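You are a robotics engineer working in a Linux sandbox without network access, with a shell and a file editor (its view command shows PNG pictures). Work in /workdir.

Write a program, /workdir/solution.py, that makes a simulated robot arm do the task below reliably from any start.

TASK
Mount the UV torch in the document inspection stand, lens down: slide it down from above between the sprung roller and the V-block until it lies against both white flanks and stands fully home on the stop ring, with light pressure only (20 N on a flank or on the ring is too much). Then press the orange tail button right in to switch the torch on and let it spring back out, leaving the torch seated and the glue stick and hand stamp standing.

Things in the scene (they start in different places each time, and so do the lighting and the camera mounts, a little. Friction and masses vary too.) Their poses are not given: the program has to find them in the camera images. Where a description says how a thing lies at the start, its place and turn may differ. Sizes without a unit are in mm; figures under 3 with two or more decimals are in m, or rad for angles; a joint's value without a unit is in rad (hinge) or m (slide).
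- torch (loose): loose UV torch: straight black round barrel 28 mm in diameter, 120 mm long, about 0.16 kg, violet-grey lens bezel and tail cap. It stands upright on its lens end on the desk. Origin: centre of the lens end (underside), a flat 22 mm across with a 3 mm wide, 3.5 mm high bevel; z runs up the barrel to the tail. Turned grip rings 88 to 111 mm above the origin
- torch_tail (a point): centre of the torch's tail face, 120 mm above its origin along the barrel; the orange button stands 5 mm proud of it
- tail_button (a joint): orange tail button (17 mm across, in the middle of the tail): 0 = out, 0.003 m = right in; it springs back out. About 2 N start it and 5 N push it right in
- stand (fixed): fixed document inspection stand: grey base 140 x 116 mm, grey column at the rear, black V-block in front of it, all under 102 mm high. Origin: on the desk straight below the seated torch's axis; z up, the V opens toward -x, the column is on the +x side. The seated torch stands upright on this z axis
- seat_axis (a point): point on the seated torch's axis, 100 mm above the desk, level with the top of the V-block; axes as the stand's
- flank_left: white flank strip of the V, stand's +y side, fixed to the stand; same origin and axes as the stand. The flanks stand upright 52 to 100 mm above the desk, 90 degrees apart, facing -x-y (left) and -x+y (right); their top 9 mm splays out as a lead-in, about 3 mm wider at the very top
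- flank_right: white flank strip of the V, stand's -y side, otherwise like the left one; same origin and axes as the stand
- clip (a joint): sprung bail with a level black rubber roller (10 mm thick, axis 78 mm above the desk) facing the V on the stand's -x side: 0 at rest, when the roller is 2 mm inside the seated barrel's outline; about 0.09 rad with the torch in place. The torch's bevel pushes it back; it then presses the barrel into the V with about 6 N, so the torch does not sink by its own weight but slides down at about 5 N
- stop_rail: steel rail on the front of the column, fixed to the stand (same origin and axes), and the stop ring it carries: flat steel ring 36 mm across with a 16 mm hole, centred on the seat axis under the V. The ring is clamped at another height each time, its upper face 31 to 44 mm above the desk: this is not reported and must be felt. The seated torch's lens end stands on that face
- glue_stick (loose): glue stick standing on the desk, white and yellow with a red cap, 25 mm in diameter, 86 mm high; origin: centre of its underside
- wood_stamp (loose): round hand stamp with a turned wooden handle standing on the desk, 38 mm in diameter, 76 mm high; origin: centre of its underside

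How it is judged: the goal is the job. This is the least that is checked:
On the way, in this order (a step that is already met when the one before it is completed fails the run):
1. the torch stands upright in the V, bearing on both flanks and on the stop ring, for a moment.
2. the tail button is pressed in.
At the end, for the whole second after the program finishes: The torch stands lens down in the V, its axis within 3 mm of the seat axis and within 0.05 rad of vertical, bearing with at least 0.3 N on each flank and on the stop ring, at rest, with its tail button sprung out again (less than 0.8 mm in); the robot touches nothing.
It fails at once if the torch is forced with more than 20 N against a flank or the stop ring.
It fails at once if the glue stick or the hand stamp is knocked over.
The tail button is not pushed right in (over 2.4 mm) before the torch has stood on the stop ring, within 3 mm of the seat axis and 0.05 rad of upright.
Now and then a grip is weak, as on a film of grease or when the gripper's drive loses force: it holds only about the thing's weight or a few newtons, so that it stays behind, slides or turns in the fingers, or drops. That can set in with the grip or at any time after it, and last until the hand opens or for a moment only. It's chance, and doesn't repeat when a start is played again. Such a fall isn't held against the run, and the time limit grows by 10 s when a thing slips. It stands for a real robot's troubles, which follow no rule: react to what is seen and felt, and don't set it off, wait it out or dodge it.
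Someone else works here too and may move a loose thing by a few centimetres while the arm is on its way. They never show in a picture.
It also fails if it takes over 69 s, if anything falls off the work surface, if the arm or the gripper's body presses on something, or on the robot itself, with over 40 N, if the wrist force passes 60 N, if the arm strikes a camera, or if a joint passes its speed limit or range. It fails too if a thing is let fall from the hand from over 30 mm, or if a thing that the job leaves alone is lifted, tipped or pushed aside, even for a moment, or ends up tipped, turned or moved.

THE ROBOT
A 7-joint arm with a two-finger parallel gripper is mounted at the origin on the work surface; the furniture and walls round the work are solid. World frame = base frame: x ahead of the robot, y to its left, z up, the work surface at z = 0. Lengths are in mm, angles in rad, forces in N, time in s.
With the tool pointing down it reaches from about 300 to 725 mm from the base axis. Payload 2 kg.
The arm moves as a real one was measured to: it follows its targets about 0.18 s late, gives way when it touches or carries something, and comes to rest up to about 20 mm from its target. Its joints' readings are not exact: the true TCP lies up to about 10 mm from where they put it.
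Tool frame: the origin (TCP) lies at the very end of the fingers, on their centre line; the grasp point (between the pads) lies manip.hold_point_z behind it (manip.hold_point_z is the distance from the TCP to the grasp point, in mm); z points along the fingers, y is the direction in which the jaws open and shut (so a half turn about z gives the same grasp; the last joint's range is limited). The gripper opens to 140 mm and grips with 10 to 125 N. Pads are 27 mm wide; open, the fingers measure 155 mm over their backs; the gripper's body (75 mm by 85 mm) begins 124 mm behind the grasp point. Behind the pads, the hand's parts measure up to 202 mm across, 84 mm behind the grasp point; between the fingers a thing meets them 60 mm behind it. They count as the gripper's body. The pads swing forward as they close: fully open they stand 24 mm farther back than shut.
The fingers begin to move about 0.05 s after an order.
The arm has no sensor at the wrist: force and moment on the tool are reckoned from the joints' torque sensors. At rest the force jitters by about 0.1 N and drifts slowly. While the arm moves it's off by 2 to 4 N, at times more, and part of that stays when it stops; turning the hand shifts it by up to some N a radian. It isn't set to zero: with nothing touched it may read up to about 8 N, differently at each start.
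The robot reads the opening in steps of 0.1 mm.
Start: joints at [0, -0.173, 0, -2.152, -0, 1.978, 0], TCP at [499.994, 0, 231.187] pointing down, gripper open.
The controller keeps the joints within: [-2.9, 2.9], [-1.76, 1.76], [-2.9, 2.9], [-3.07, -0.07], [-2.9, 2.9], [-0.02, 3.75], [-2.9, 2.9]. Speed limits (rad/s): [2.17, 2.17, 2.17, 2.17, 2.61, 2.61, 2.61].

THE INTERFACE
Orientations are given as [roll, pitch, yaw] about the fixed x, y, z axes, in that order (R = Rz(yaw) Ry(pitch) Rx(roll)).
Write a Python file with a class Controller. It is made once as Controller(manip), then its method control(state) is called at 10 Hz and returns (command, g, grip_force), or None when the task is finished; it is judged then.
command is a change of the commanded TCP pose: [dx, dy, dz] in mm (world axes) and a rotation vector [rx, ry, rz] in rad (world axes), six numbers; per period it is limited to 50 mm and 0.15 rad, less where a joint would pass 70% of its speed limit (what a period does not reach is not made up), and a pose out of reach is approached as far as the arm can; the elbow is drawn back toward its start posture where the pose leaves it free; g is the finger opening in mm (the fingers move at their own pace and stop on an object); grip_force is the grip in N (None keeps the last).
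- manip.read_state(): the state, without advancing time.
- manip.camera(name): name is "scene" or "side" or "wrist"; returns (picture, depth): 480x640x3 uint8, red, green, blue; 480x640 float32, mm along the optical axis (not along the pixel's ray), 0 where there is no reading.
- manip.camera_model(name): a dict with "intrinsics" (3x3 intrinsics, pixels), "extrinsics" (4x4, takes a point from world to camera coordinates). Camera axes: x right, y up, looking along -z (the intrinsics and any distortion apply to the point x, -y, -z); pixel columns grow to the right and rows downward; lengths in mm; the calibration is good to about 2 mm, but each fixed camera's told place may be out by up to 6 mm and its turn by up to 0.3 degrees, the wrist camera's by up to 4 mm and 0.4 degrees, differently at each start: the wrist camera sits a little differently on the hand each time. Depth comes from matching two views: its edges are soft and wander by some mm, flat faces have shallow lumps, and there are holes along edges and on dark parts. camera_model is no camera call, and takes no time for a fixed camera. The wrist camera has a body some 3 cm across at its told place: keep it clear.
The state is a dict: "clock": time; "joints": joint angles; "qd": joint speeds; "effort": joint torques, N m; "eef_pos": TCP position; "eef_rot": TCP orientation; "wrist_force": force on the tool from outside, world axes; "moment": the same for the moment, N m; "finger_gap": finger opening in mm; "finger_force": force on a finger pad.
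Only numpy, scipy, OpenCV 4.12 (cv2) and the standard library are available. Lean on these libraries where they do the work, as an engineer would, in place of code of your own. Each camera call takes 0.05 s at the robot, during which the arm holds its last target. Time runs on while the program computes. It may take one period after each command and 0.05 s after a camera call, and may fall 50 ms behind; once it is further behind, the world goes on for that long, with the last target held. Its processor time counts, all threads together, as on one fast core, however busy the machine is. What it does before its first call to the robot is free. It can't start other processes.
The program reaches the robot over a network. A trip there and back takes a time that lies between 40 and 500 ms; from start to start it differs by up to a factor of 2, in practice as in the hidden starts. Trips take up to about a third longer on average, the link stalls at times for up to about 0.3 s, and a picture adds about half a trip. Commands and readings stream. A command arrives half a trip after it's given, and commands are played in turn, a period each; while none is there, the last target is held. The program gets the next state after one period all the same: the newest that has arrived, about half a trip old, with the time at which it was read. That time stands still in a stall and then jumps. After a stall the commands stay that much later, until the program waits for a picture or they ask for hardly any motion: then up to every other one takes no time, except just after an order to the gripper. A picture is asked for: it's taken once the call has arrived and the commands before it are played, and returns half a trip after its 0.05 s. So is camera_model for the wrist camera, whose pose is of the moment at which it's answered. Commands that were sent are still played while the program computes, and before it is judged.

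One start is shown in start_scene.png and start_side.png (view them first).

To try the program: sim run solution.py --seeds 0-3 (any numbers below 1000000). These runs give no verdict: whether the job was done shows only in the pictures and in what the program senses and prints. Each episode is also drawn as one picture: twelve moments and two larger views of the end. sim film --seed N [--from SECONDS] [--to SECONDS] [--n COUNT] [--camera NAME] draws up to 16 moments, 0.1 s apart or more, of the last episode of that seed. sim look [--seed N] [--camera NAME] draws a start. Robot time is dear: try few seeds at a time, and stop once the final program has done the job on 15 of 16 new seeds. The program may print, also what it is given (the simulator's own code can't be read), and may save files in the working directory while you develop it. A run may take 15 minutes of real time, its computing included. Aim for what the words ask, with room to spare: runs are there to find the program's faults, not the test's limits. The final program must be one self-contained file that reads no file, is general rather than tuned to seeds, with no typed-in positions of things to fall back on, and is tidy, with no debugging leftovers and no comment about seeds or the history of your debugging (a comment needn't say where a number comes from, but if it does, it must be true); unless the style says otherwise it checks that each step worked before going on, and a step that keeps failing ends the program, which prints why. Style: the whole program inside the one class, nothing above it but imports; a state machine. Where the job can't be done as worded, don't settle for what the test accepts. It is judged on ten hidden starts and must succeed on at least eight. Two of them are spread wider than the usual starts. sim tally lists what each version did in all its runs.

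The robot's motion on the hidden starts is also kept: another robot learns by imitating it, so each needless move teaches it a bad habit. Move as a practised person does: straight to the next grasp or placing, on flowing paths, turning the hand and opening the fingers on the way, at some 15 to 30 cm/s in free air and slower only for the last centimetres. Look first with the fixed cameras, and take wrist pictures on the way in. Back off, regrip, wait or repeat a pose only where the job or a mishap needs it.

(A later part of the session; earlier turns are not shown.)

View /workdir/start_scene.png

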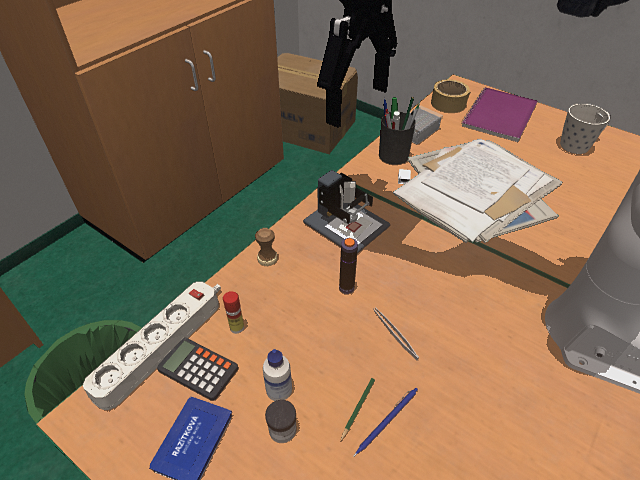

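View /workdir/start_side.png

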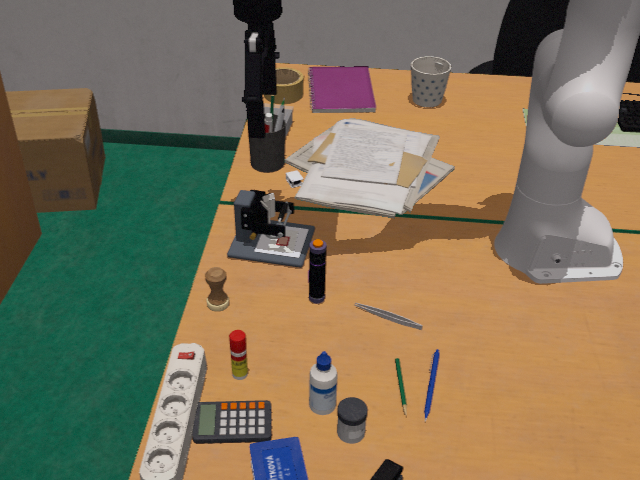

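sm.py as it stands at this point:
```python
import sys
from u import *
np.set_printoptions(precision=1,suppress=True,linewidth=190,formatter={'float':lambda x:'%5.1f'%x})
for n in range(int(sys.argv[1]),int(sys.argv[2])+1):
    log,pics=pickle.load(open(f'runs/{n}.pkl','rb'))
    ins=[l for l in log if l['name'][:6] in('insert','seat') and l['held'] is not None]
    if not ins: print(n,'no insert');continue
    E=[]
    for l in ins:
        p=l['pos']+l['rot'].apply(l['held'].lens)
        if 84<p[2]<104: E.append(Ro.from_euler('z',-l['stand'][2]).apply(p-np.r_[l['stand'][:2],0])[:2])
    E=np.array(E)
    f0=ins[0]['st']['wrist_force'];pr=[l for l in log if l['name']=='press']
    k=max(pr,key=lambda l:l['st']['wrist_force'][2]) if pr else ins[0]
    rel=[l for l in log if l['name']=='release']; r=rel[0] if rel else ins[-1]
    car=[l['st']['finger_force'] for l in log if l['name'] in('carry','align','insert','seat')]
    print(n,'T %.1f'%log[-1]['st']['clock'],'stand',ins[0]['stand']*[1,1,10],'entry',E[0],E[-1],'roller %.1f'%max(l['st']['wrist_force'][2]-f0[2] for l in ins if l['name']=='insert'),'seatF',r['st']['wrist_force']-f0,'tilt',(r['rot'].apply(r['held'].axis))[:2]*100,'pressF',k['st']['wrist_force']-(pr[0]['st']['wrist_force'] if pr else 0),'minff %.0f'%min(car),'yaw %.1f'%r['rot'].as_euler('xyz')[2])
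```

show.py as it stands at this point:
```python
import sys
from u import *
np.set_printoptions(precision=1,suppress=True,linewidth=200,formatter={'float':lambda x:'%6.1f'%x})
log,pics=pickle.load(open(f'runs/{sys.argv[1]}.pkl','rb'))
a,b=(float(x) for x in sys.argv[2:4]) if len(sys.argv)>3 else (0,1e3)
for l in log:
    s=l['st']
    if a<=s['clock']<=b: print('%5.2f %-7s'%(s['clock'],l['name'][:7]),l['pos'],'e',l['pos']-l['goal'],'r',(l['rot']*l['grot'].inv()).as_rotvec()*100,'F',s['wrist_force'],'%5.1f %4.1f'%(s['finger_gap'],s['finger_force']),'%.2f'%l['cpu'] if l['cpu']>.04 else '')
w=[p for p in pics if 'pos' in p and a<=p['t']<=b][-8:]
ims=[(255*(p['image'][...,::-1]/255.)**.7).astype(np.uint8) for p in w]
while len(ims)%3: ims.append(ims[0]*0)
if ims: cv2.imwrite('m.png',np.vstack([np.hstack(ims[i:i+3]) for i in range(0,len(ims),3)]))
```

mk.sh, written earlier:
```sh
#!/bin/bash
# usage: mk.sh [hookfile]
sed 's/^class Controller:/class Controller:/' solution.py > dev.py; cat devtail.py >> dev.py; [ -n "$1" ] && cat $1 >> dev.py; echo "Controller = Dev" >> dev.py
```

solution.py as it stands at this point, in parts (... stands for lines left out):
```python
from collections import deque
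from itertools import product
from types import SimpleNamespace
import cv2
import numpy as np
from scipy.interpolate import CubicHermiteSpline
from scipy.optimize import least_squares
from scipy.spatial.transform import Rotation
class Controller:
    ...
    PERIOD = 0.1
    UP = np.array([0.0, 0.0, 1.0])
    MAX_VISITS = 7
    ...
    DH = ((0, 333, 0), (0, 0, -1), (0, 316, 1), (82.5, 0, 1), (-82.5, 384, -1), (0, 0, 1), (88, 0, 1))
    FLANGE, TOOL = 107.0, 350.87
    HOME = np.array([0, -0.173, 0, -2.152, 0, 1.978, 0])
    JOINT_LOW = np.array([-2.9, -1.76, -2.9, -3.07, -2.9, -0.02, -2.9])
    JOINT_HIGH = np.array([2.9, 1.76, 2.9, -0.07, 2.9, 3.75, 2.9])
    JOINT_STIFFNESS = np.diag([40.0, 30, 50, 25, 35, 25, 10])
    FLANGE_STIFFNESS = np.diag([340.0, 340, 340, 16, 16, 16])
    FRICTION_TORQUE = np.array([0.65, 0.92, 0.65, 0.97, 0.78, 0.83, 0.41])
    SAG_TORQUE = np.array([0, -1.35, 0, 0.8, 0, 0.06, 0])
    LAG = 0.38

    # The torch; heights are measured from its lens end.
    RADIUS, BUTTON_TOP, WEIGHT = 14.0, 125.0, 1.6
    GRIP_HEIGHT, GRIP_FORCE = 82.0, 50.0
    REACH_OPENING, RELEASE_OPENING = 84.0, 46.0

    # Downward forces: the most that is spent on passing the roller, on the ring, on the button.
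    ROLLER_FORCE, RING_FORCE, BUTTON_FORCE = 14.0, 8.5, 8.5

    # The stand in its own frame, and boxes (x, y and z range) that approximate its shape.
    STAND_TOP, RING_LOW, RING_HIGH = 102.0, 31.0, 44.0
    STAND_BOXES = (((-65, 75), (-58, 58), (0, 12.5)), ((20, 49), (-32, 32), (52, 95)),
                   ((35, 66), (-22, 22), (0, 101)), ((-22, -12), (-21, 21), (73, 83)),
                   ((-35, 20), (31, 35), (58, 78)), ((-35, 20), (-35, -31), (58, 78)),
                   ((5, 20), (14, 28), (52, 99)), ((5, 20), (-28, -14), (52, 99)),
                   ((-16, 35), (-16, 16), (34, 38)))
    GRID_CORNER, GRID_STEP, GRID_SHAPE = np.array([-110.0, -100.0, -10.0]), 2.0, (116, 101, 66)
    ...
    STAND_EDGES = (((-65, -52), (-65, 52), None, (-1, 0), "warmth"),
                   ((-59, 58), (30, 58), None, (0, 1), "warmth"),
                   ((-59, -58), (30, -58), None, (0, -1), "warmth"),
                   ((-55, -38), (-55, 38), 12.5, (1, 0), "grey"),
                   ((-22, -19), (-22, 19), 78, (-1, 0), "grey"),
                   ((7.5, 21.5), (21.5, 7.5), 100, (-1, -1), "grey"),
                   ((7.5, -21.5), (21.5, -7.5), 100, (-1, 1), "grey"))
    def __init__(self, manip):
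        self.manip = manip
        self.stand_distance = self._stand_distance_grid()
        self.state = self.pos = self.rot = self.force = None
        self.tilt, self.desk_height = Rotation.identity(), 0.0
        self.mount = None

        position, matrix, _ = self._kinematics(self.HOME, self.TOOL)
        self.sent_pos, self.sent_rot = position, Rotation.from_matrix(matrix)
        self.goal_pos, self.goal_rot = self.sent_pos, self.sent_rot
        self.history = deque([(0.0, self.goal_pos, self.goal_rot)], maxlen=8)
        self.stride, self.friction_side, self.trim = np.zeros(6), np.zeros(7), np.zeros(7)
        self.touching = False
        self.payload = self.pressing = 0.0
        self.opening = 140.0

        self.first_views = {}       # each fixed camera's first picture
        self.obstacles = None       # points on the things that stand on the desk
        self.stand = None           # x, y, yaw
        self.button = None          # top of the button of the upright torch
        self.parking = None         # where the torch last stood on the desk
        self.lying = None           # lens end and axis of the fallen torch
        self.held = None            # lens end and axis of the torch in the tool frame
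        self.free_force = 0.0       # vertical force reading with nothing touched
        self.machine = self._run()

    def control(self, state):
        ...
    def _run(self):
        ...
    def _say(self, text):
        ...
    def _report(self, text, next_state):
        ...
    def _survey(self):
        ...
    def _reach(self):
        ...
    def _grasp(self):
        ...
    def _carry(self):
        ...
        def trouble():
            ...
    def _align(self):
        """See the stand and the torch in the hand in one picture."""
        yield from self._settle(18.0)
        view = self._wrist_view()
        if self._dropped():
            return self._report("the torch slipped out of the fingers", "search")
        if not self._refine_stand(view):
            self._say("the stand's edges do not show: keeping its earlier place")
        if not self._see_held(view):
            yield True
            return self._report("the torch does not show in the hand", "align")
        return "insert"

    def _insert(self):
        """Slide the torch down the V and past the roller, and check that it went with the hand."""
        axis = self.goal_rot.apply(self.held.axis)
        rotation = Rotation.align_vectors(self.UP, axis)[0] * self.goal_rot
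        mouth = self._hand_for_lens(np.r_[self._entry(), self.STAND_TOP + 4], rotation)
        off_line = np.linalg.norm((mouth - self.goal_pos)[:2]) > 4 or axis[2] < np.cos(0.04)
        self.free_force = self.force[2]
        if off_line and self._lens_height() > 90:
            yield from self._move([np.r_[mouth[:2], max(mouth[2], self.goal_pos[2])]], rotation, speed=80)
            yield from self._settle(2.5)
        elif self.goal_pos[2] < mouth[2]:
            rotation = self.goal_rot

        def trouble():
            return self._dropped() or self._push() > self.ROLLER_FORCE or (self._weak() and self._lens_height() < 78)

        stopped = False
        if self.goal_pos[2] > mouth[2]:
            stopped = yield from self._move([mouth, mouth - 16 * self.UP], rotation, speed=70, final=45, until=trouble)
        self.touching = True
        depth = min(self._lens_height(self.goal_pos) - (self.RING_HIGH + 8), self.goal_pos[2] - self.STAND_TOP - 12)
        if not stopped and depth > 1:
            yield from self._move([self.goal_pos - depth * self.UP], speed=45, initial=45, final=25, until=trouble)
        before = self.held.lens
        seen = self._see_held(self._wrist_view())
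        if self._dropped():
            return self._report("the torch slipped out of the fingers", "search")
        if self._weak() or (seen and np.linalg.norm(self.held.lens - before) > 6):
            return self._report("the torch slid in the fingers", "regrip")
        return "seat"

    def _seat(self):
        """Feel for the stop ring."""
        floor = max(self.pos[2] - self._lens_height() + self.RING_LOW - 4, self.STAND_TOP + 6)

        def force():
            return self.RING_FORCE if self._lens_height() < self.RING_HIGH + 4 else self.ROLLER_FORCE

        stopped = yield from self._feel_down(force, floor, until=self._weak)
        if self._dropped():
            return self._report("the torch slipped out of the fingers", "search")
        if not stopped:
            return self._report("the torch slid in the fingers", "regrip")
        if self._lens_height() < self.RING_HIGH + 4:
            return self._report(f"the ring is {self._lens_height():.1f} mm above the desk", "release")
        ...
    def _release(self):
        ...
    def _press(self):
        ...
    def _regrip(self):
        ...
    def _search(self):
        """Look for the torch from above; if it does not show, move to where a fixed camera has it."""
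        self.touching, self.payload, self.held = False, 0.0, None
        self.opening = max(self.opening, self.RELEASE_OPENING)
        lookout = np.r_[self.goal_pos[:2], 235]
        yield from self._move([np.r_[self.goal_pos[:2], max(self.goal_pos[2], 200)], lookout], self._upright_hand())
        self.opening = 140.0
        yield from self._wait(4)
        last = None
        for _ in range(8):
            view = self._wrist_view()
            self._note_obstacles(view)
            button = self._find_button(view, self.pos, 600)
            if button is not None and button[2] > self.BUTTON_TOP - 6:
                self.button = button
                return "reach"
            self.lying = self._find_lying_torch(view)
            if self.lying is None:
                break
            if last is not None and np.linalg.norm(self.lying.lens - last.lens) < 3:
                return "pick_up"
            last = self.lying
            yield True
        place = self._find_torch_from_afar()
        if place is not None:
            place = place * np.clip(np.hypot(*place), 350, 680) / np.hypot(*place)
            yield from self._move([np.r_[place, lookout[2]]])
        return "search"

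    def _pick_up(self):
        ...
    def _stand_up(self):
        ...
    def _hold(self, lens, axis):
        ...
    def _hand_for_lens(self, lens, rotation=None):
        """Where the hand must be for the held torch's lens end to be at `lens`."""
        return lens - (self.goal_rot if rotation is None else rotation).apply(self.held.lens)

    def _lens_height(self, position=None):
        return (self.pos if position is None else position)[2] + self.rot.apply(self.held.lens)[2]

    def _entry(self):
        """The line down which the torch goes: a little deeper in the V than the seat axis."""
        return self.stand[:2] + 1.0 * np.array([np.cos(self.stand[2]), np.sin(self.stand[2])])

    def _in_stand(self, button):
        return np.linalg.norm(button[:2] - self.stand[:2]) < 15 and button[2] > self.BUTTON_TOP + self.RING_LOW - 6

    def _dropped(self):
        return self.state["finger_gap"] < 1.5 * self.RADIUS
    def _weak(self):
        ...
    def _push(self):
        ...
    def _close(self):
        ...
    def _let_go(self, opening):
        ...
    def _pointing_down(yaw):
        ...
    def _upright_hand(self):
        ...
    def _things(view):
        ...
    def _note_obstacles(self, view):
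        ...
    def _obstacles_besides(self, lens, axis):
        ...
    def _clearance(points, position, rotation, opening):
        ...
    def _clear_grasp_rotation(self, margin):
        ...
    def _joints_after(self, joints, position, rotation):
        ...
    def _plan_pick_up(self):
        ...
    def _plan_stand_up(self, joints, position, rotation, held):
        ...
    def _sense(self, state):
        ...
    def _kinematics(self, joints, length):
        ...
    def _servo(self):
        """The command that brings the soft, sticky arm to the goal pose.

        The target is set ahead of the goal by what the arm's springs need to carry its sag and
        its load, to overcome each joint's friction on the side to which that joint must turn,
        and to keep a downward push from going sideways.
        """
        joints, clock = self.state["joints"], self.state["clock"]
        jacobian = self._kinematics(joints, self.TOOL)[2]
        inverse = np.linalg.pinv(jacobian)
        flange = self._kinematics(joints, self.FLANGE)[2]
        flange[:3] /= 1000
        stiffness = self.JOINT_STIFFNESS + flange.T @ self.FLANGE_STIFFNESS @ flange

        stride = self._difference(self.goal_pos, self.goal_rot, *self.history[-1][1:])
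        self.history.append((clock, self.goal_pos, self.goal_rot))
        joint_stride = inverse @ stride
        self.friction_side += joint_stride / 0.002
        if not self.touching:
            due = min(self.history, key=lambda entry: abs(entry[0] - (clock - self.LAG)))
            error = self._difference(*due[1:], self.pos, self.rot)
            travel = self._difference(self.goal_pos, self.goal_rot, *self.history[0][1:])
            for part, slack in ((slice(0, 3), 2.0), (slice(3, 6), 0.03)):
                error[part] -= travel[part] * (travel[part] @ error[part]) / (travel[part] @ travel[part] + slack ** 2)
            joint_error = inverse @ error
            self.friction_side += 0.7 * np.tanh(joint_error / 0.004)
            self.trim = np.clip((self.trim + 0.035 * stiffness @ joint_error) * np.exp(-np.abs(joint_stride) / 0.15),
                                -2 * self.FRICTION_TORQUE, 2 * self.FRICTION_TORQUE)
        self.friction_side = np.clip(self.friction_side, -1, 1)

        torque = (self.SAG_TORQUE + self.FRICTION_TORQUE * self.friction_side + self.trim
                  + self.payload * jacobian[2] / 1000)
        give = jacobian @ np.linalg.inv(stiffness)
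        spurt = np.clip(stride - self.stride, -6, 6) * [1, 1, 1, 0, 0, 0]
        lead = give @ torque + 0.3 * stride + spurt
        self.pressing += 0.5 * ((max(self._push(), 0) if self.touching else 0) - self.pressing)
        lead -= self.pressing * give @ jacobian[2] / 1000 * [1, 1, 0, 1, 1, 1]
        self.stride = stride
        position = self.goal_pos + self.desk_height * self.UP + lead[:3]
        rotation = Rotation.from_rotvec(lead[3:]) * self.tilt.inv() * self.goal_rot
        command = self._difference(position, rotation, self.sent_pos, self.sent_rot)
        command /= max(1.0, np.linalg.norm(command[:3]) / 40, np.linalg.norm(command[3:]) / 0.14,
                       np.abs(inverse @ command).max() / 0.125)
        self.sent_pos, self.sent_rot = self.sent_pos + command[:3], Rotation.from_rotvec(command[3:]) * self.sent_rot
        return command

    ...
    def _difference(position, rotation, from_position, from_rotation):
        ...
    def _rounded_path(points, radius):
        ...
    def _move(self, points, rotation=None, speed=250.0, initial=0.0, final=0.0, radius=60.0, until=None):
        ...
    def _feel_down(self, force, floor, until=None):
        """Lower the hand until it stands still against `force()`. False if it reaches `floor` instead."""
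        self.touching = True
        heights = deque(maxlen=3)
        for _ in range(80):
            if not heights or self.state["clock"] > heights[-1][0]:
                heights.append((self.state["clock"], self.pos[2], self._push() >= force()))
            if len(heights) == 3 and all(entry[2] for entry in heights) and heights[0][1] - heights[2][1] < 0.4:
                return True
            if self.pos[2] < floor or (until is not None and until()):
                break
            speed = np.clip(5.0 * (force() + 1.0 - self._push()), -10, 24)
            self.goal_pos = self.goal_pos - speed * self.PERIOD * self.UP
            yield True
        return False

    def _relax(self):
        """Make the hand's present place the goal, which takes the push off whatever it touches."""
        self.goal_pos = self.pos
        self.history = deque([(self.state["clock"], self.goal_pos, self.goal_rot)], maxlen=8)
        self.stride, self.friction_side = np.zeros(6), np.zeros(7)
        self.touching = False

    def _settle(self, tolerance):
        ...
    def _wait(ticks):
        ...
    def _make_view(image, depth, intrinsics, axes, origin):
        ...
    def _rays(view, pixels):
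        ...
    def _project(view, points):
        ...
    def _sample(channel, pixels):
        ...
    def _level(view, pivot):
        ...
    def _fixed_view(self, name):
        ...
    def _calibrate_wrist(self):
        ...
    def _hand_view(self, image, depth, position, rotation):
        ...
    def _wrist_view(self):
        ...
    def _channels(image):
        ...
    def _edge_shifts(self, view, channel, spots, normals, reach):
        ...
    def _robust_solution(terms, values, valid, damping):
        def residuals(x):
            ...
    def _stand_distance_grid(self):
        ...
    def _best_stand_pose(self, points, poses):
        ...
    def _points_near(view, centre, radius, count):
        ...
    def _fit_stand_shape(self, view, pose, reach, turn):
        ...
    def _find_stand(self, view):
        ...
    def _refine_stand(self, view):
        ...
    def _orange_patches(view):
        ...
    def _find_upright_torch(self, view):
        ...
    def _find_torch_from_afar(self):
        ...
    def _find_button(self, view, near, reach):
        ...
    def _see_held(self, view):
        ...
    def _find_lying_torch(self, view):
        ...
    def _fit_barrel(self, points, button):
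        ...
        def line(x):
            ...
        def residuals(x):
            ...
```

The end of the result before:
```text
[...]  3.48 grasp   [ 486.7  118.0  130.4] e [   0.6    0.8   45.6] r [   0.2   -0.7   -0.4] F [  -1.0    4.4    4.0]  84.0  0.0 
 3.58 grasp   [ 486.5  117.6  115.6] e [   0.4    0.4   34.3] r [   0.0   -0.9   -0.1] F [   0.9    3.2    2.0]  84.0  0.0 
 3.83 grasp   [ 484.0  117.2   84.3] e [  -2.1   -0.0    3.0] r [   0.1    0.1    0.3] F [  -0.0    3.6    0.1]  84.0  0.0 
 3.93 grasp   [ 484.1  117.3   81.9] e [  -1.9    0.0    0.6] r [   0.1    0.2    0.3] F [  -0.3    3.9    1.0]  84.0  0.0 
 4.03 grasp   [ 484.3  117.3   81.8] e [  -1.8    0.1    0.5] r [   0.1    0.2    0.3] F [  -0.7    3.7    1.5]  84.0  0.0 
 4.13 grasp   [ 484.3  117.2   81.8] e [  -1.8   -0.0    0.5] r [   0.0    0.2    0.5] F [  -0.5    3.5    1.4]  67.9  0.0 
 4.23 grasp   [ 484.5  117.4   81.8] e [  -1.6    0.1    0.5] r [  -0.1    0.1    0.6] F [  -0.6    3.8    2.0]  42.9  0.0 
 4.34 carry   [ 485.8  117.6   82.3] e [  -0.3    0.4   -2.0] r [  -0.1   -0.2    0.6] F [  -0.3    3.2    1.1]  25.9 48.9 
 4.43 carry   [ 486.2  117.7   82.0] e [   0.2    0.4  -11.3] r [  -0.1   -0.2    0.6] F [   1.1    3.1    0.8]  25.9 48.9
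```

```bash
cd /workdir; python3 - <<'E'
s=open('solution.py').read()
def rep(a,b,n=1):
    global s
    assert s.count(a)==n,(a,s.count(a)); s=s.replace(a,b)
rep("""    # Downward forces: the most that is spent on passing the roller, on the ring, on the button.
    ROLLER_FORCE, RING_FORCE, BUTTON_FORCE = 14.0, 8.5, 8.5
""","""    # Downward forces at the V's mouth, at the roller, on the ring and on the button; sideways into the V.
    MOUTH_FORCE, ROLLER_FORCE, RING_FORCE, BUTTON_FORCE = 9.0, 16.0, 8.5, 8.5
    LEAN_FORCE = 3.0
""")
rep("STAND_TOP, RING_LOW, RING_HIGH = 102.0, 31.0, 44.0","STAND_TOP, ROLLER_AXIS, RING_LOW, RING_HIGH = 102.0, 78.0, 31.0, 44.0")
rep("self._settle(18.0)","self._settle(9.0)")
rep("""            return self._dropped() or self._push() > self.ROLLER_FORCE or (self._weak() and self._lens_height() < 78)
""","""            return (self._dropped() or self._push() > self._allowed_force()
                    or (self._weak() and self._lens_height() < self.ROLLER_AXIS))
""")
rep("""        self.touching = True
        depth =""","""        self.touching = self.leaning = True
        depth =""")
rep("""
        def force():
            return self.RING_FORCE if self._lens_height() < self.RING_HIGH + 4 else self.ROLLER_FORCE

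        stopped = yield from self._feel_down(force, floor""","""        stopped = yield from self._feel_down(self._allowed_force, floor""")
rep("""    def _entry(self):
        \"\"\"The line down which the torch goes: a little deeper in the V than the seat axis.\"\"\"
        return self.stand[:2] + 1.0 * np.array([np.cos(self.stand[2]), np.sin(self.stand[2])])
""","""    def _allowed_force(self):
        height = self._lens_height()
        if height > self.ROLLER_AXIS + 9:
            return self.MOUTH_FORCE
        return self.ROLLER_FORCE if height >= self.RING_HIGH + 4 else self.RING_FORCE

    def _into_v(self):
        return np.array([np.cos(self.stand[2]), np.sin(self.stand[2]), 0])

    def _entry(self):
        \"\"\"The line down which the torch goes: a millimetre deeper in the V than the seat axis.\"\"\"
        return self.stand[:2] + self._into_v()[:2]
""")
rep("        self.touching = False\n        self.payload =","        self.touching = self.leaning = False\n        self.payload =")
rep("        self.touching, self.payload, self.held = False, 0.0, None\n","        self.touching = self.leaning = False\n        self.payload, self.held = 0.0, None\n")
rep("""np.zeros(6), np.zeros(7)
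        self.touching = False
""","""np.zeros(6), np.zeros(7)
        self.touching = self.leaning = False
""")
a=s.index("        torque = (self.SAG_TORQUE");b=s.index("        self.stride = stride")
s=s[:a]+'''        self.pressing += 0.5 * ((max(self._push(), 0) if self.touching else 0) - self.pressing)
        lean = (self.LEAN_FORCE + 0.25 * self.pressing) * self._into_v() if self.leaning else np.zeros(3)
        wrench = np.r_[lean + self.payload * self.UP, np.cross((self.ROLLER_AXIS - self.pos[2]) * self.UP, lean)]
        torque = self.SAG_TORQUE + self.FRICTION_TORQUE * self.friction_side + self.trim + jacobian.T @ wrench / 1000
        give = jacobian @ np.linalg.inv(stiffness)
        spurt = np.clip(stride - self.stride, -6, 6) * [1, 1, 1, 0, 0, 0]
        lead = give @ torque + 0.3 * stride + spurt
        lead -= self.pressing * give @ jacobian[2] / 1000 * [1, 1, 0, 1, 1, 1]
'''+s[b:]
rep("""            self.goal_pos = self.goal_pos - speed * self.PERIOD * self.UP
""","""            wound_up = self.pos[2] - self.goal_pos[2] > 2 * max(self._push(), 0) + 15
            self.goal_pos = self.goal_pos - (0 if wound_up else speed) * self.PERIOD * self.UP
""")
open('solution.py','w').write(s)
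E
./mk.sh; sim run dev.py --seeds 15,17,10,18 | grep -v -E "s  (survey|reach|grasp|carry|align|insert|seat|release|press)$|printed|drawn"; python3 sm.py 21 24; python3 show.py 21 5.5 13
```

```text
seed 15: ran (14.24 s, 0.07 s of it while the program computed)
  peaks (forces smoothed over 0.04 s; joint_speed as a share of its limit): {'wrist_N': 10.7, 'joint_speed': 0.22}
      9.1 s  the ring is 40.2 mm above the desk
     12.9 s  the button took 10.4 N and is out again
     12.9 s  done
    saved 24
seed 17: ran (15.36 s, 0.12 s of it while the program computed)
  peaks (forces smoothed over 0.04 s; joint_speed as a share of its limit): {'wrist_N': 11.0, 'joint_speed': 0.22}
     10.2 s  the ring is 33.3 mm above the desk
     14.0 s  the button took 10.0 N and is out again
     14.0 s  done
    saved 22
seed 10: ran (15.82 s, 0.07 s of it while the program computed)
  peaks (forces smoothed over 0.04 s; joint_speed as a share of its limit): {'wrist_N': 12.57, 'joint_speed': 0.22}
     10.7 s  the ring is 36.5 mm above the desk
     14.5 s  the button took 10.5 N and is out again
     14.5 s  done
    saved 21
seed 18: ran (14.72 s, 0.08 s of it while the program computed)
  peaks (forces smoothed over 0.04 s; joint_speed as a share of its limit): {'wrist_N': 10.12, 'joint_speed': 0.21}; upsets: ['torch was moved 35 mm at 1.7 s']
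      9.7 s  the ring is 42.2 mm above the desk
     13.4 s  the button took 9.5 N and is out again
     13.4 s  done
    saved 23
4 run
21 T 14.5 stand [447.5  24.3  -4.4] entry [  1.4   0.2] [  1.5   0.6] roller 8.0 seatF [ -7.5   6.7  10.9] tilt [  0.2   1.1] pressF [ -1.7  -0.0  10.6] minff 49 yaw 0.0
22 T 14.0 stand [480.7 -24.7  -1.1] entry [  1.4   1.5] [  3.2   2.6] roller 4.5 seatF [ -7.3   1.4  11.1] tilt [  0.9  -0.3] pressF [ -1.9  -0.1   9.4] minff 49 yaw -0.0
23 T 13.4 stand [476.2  10.3  -2.0] entry [  0.6   1.8] [  3.5  -0.6] roller 8.0 seatF [ -6.2   2.6  10.2] tilt [  0.3   0.8] pressF [ -1.7  -0.9   8.2] minff 49 yaw 0.0
24 T 12.9 stand [465.5  21.5  -0.5] entry [  0.8  -1.2] [  3.1  -0.1] roller 7.9 seatF [ -5.3   2.7  10.6] tilt [  0.3   0.6] pressF [ -0.4  -1.3   9.4] minff 49 yaw -0.0
 5.53 carry   [ 485.3  290.4  214.6] e [  19.4  119.0   -6.7] r [  -0.5    0.0    0.1] F [   0.1    5.7    1.3]  26.0 48.8 
 5.54 carry   [ 485.5  288.2  215.5] e [  22.4  142.1   -5.9] r [  -0.5   -0.1    0.1] F [   0.0    5.1    0.9]  26.0 48.8 
 5.72 carry   [ 483.3  256.2  220.2] e [  23.0  135.4   -1.1] r [  -0.3    0.1    0.4] F [   0.8    4.2    0.6]  26.0 48.8 
 5.83 carry   [ 480.7  226.8  221.9] e [  23.3  131.4    0.6] r [  -0.3    0.3    0.3] F [   0.8    4.2   -0.2]  26.0 48.8 
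 5.93 carry   [ 477.8  201.2  223.1] e [  23.2  131.0    1.7] r [  -0.2    0.6    0.2] F [   1.8    5.1    1.5]  26.0 48.8 
 6.03 carry   [ 474.4  178.3  223.7] e [  22.0  129.4    3.1] r [   0.0    0.9    0.1] F [   1.5    3.8    0.3]  26.0 48.8 
 6.13 carry   [ 469.8  151.7  223.9] e [  19.1  117.8    5.7] r [   0.6    1.2   -0.0] F [   1.2    4.6    0.2]  26.0 48.8 
 6.23 carry   [ 465.4  127.6  224.0] e [  15.6  101.5    9.8] r [   1.2    1.5   -0.2] F [   0.2    6.0    0.8]  26.0 48.8 
 6.33 carry   [ 461.7  105.5  223.9] e [  12.0   80.4   12.6] r [   1.9    1.6   -0.3] F [   1.0    4.2    1.4]  26.0 48.8 
 6.42 align   [ 459.4   80.6  223.9] e [   9.8   55.5   12.6] r [   1.5    1.1   -0.2] F [   1.1    4.0    0.6]  26.0 48.8 
 6.52 align   [ 457.2   55.6  223.3] e [   7.6   30.6   12.0] r [   0.9    0.5   -0.2] F [   1.1    3.7    1.4]  26.0 48.8 
 6.63 align   [ 454.2   36.3  221.0] e [   4.5   11.2    9.7] r [   0.7   -0.0   -0.3] F [   0.7    3.0    0.9]  26.0 48.8 
 7.11 insert  [ 448.5   26.0  212.1] e [  -1.1    1.2    4.1] r [   1.5   -0.6   -0.0] F [   1.1    3.8    0.6]  26.0 48.8 
 7.22 insert  [ 448.1   26.6  211.8] e [  -1.3    2.0   11.1] r [   1.2   -0.7    0.1] F [   1.7    4.2    0.5]  26.0 48.8 
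 7.32 insert  [ 448.0   26.8  211.6] e [  -1.3    2.6   18.4] r [   1.2   -0.9    0.2] F [   1.4    4.0    1.4]  26.0 48.8 
 7.42 insert  [ 448.2   26.5  210.8] e [  -0.9    2.5   24.9] r [   0.9   -1.2    0.4] F [   0.9    3.7    2.7]  26.0 48.8 
 7.51 insert  [ 448.6   26.1  207.2] e [  -0.4    2.2   28.7] r [   0.4   -1.5    0.5] F [   0.3    4.0    2.9]  26.0 48.8 
 7.60 insert  [ 448.6   26.0  200.7] e [  -0.4    2.2   29.1] r [   0.1   -1.5    0.6] F [  -0.8    4.3    0.8]  26.0 48.8 
 7.72 insert  [ 448.3   25.2  192.3] e [  -0.7    1.3   24.9] r [  -0.2   -1.0    0.5] F [   1.5    3.3    1.6]  26.0 48.8 
 7.82 insert  [ 448.7   24.1  185.2] e [  -0.3    0.3   22.1] r [  -0.3   -0.8    0.3] F [   1.2    3.9    0.1]  26.0 48.8 
 7.92 insert  [ 449.1   22.9  178.1] e [   0.1   -0.9   19.3] r [  -0.4   -0.7    0.1] F [  -0.1    4.2    1.8]  26.0 48.8 
 7.99 insert  [ 450.1   22.5  173.9] e [   1.1   -1.4   19.3] r [  -0.5   -0.8   -0.1] F [  -2.1    7.9    4.7]  26.0 49.6 
 8.12 insert  [ 451.5   24.3  172.2] e [   2.5    0.4   21.9] r [  -0.5   -1.1    0.3] F [  -3.9    6.5    6.6]  26.0 49.5 
 8.21 insert  [ 451.2   24.2  171.2] e [   2.2    0.4   25.1] r [  -0.6   -1.1    0.3] F [  -4.2    8.4    8.6]  26.0 49.7 
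 8.54 seat    [ 449.5   24.8  166.5] e [   0.5    1.0   22.8] r [  -0.8   -1.1    0.4] F [  -3.7    8.9    5.2]  26.0 49.5 
 8.65 seat    [ 449.3   25.1  157.8] e [   0.3    1.3   16.5] r [  -0.7   -1.0    0.4] F [  -3.2    8.8    8.7]  26.0 49.9 
 8.73 seat    [ 449.4   25.3  154.6] e [   0.5    1.4   15.7] r [  -0.8   -0.8    0.4] F [  -3.2    9.4    5.8]  26.0 49.6 
 8.85 seat    [ 449.5   25.4  153.0] e [   0.6    1.5   16.5] r [  -0.9   -0.6    0.5] F [  -4.4    8.8    5.3]  26.0 49.6 
 8.95 seat    [ 449.6   25.4  152.6] e [   0.6    1.5   18.5] r [  -0.9   -0.6    0.4] F [  -4.1    8.7    6.0]  26.0 49.6 
 9.03 seat    [ 449.6   25.4  151.6] e [   0.6    1.6   19.9] r [  -0.9   -0.6    0.3] F [  -3.5    8.2    6.3]  26.0 49.7 
 9.14 seat    [ 449.5   25.4  149.1] e [   0.6    1.6   19.9] r [  -0.9   -0.6    0.3] F [  -3.5    7.8    5.8]  26.0 49.7 
 9.23 seat    [ 449.5   25.5  146.6] e [   0.5    1.7   19.7] r [  -0.9   -0.6    0.3] F [  -3.6    7.3    5.1]  26.0 49.6 
 9.35 seat    [ 449.4   25.6  143.6] e [   0.4    1.8   19.1] r [  -0.9   -0.6    0.2] F [  -2.8    8.4    3.5]  26.0 49.6 
 9.44 seat    [ 449.4   25.6  141.3] e [   0.4    1.8   19.2] r [  -1.0   -0.6    0.2] F [  -3.0    8.7    4.5]  26.0 49.6 
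 9.54 seat    [ 449.4   25.7  138.9] e [   0.4    1.9   19.2] r [  -1.0   -0.6    0.2] F [  -3.5    8.9    3.7]  26.0 49.7 
 9.62 seat    [ 449.4   25.8  136.8] e [   0.4    1.9   19.5] r [  -1.0   -0.6    0.2] F [  -3.8   10.0    3.9]  26.0 49.6 
 9.73 seat    [ 449.3   25.8  133.9] e [   0.3    2.0   19.0] r [  -1.0   -0.6    0.2] F [  -3.6    9.4    5.3]  26.0 49.6 
 9.85 seat    [ 449.3   25.9  130.9] e [   0.3    2.1   18.4] r [  -1.0   -0.7    0.2] F [  -4.4    9.7    6.1]  26.0 49.6 
 9.94 seat    [ 449.2   26.0  128.5] e [   0.2    2.1   18.1] r [  -1.0   -0.7    0.1] F [  -4.4    9.5    6.1]  26.0 49.6 
10.04 seat    [ 449.2   26.0  126.1] e [   0.2    2.2   17.9] r [  -1.0   -0.7    0.1] F [  -4.4    9.8    5.7]  26.0 49.6 
10.15 seat    [ 449.1   26.1  123.8] e [   0.2    2.2   17.9] r [  -1.1   -0.7    0.1] F [  -4.1    9.4    5.3]  26.0 49.5 
10.25 seat    [ 449.1   26.1  121.8] e [   0.2    2.3   18.4] r [  -1.1   -0.6    0.1] F [  -3.3    9.7    5.3]  26.0 49.5 
10.35 seat    [ 449.1   26.1  120.0] e [   0.2    2.3   18.9] r [  -1.1   -0.6    0.1] F [  -3.7   10.4    5.5]  26.0 49.5 
10.44 seat    [ 449.2   26.2  118.1] e [   0.2    2.3   16.0] r [  -1.1   -0.6    0.1] F [  -7.8   10.8   18.6]  26.0 51.0 
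10.54 seat    [ 449.2   26.2  118.2] e [   0.3    2.4   15.6] r [  -1.1   -0.6    0.1] F [  -6.6   10.5   10.9]  26.0 50.1 
10.65 release [ 449.2   26.2  118.1] e [   0.0    0.0    0.0] r [  -1.1   -0.6    0.0] F [  -6.4   10.5   11.6]  26.0 50.1 
10.74 release [ 449.2   26.1  118.2] e [   0.0   -0.0    0.0] r [  -1.1   -0.6   -0.0] F [  -6.1   11.1   10.7]  26.0 50.1 
10.83 release [ 449.1   26.1  118.2] e [  -0.1   -0.1    0.0] r [  -1.1   -0.6   -0.1] F [  -4.2   11.1    8.9]  26.0 49.8 
10.95 release [ 448.4   26.6  118.2] e [  -0.8    0.4    0.1] r [  -1.0   -0.3   -0.3] F [   1.3    4.9    2.6]  26.0 49.2 
11.04 release [ 448.3   26.5  118.2] e [  -0.9    0.3    0.1] r [  -0.6   -0.2   -0.1] F [   1.0    4.3    0.4]  27.0 26.4 
11.15 release [ 447.2   26.9  118.4] e [  -1.9    0.8   -2.6] r [  -0.1    0.2    0.0] F [   0.4    4.9    2.9]  45.8  0.0 
11.23 release [ 447.8   27.2  119.0] e [  -1.0    1.4  -10.7] r [   0.1    0.2    0.1] F [   0.6    4.3    2.1]  46.0  0.0 
11.34 release [ 448.3   27.5  119.4] e [  -0.0    2.3  -24.4] r [   0.2    0.1    0.2] F [   0.1    4.5    2.3]  46.0  0.0 
11.43 release [ 448.7   27.6  119.9] e [   0.9    2.9  -38.0] r [   0.3    0.0    0.2] F [   0.1    4.2    2.0]  46.0  0.0 
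11.53 release [ 448.8   27.2  122.4] e [   1.2    2.8  -44.2] r [   0.3    0.2    0.2] F [   0.8    3.7    1.4]  46.0  0.0 
11.62 release [ 448.7   26.2  130.3] e [   1.2    1.9  -39.2] r [   0.2    0.6    0.2] F [   0.7    3.9    2.1]  46.0  0.0 
12.00 press   [ 450.2   23.1  169.0] e [   2.7   -1.2   -0.4] r [   0.2   -0.8   -0.0] F [   1.3    4.4    2.1]  46.0  0.0 
12.10 press   [ 449.9   23.3  169.9] e [   2.4   -1.0    0.4] r [   0.1   -0.8    0.1] F [   1.8    4.6    2.0]  46.0  0.0 
12.20 press   [ 449.7   23.5  169.9] e [   2.2   -0.8    2.8] r [   0.1   -0.8    0.1] F [   1.4    4.6    2.1]  41.9  0.0 
12.30 press   [ 449.4   23.6  169.8] e [   1.9   -0.7    5.1] r [   0.1   -0.7    0.1] F [   1.6    4.1    1.5]  17.4  0.0 
12.38 press   [ 448.8   23.8  169.6] e [   1.3   -0.5    7.4] r [   0.0   -0.5    0.2] F [   1.9    3.6    2.6]   0.5  0.0 
12.50 press   [ 448.4   24.2  169.5] e [   0.9   -0.1    9.6] r [  -0.1   -0.4    0.4] F [   1.7    3.6    3.6]   0.0  0.0 
12.59 press   [ 447.8   24.3  167.7] e [   0.3    0.0   10.3] r [  -0.1   -0.4    0.4] F [   1.3    4.1    2.8]   0.0  0.0 
12.70 press   [ 446.9   24.1  164.9] e [  -0.6   -0.1    9.9] r [  -0.2   -0.3    0.4] F [   1.8    3.9    3.2]   0.0  0.0 
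12.80 press   [ 446.5   23.9  162.5] e [  -1.0   -0.4    9.8] r [  -0.2   -0.2    0.4] F [   1.6    4.1    5.3]   0.0  1.1 
12.88 press   [ 446.6   24.0  161.8] e [  -0.9   -0.3   11.5] r [  -0.2   -0.1    0.4] F [   0.5    3.5    6.6]   0.0  1.5 
12.96 press   [ 446.6   23.9  161.5] e [  -0.9   -0.3   13.4] r [  -0.2   -0.1    0.4] F [   0.5    3.7    7.2]   0.0  1.6
```

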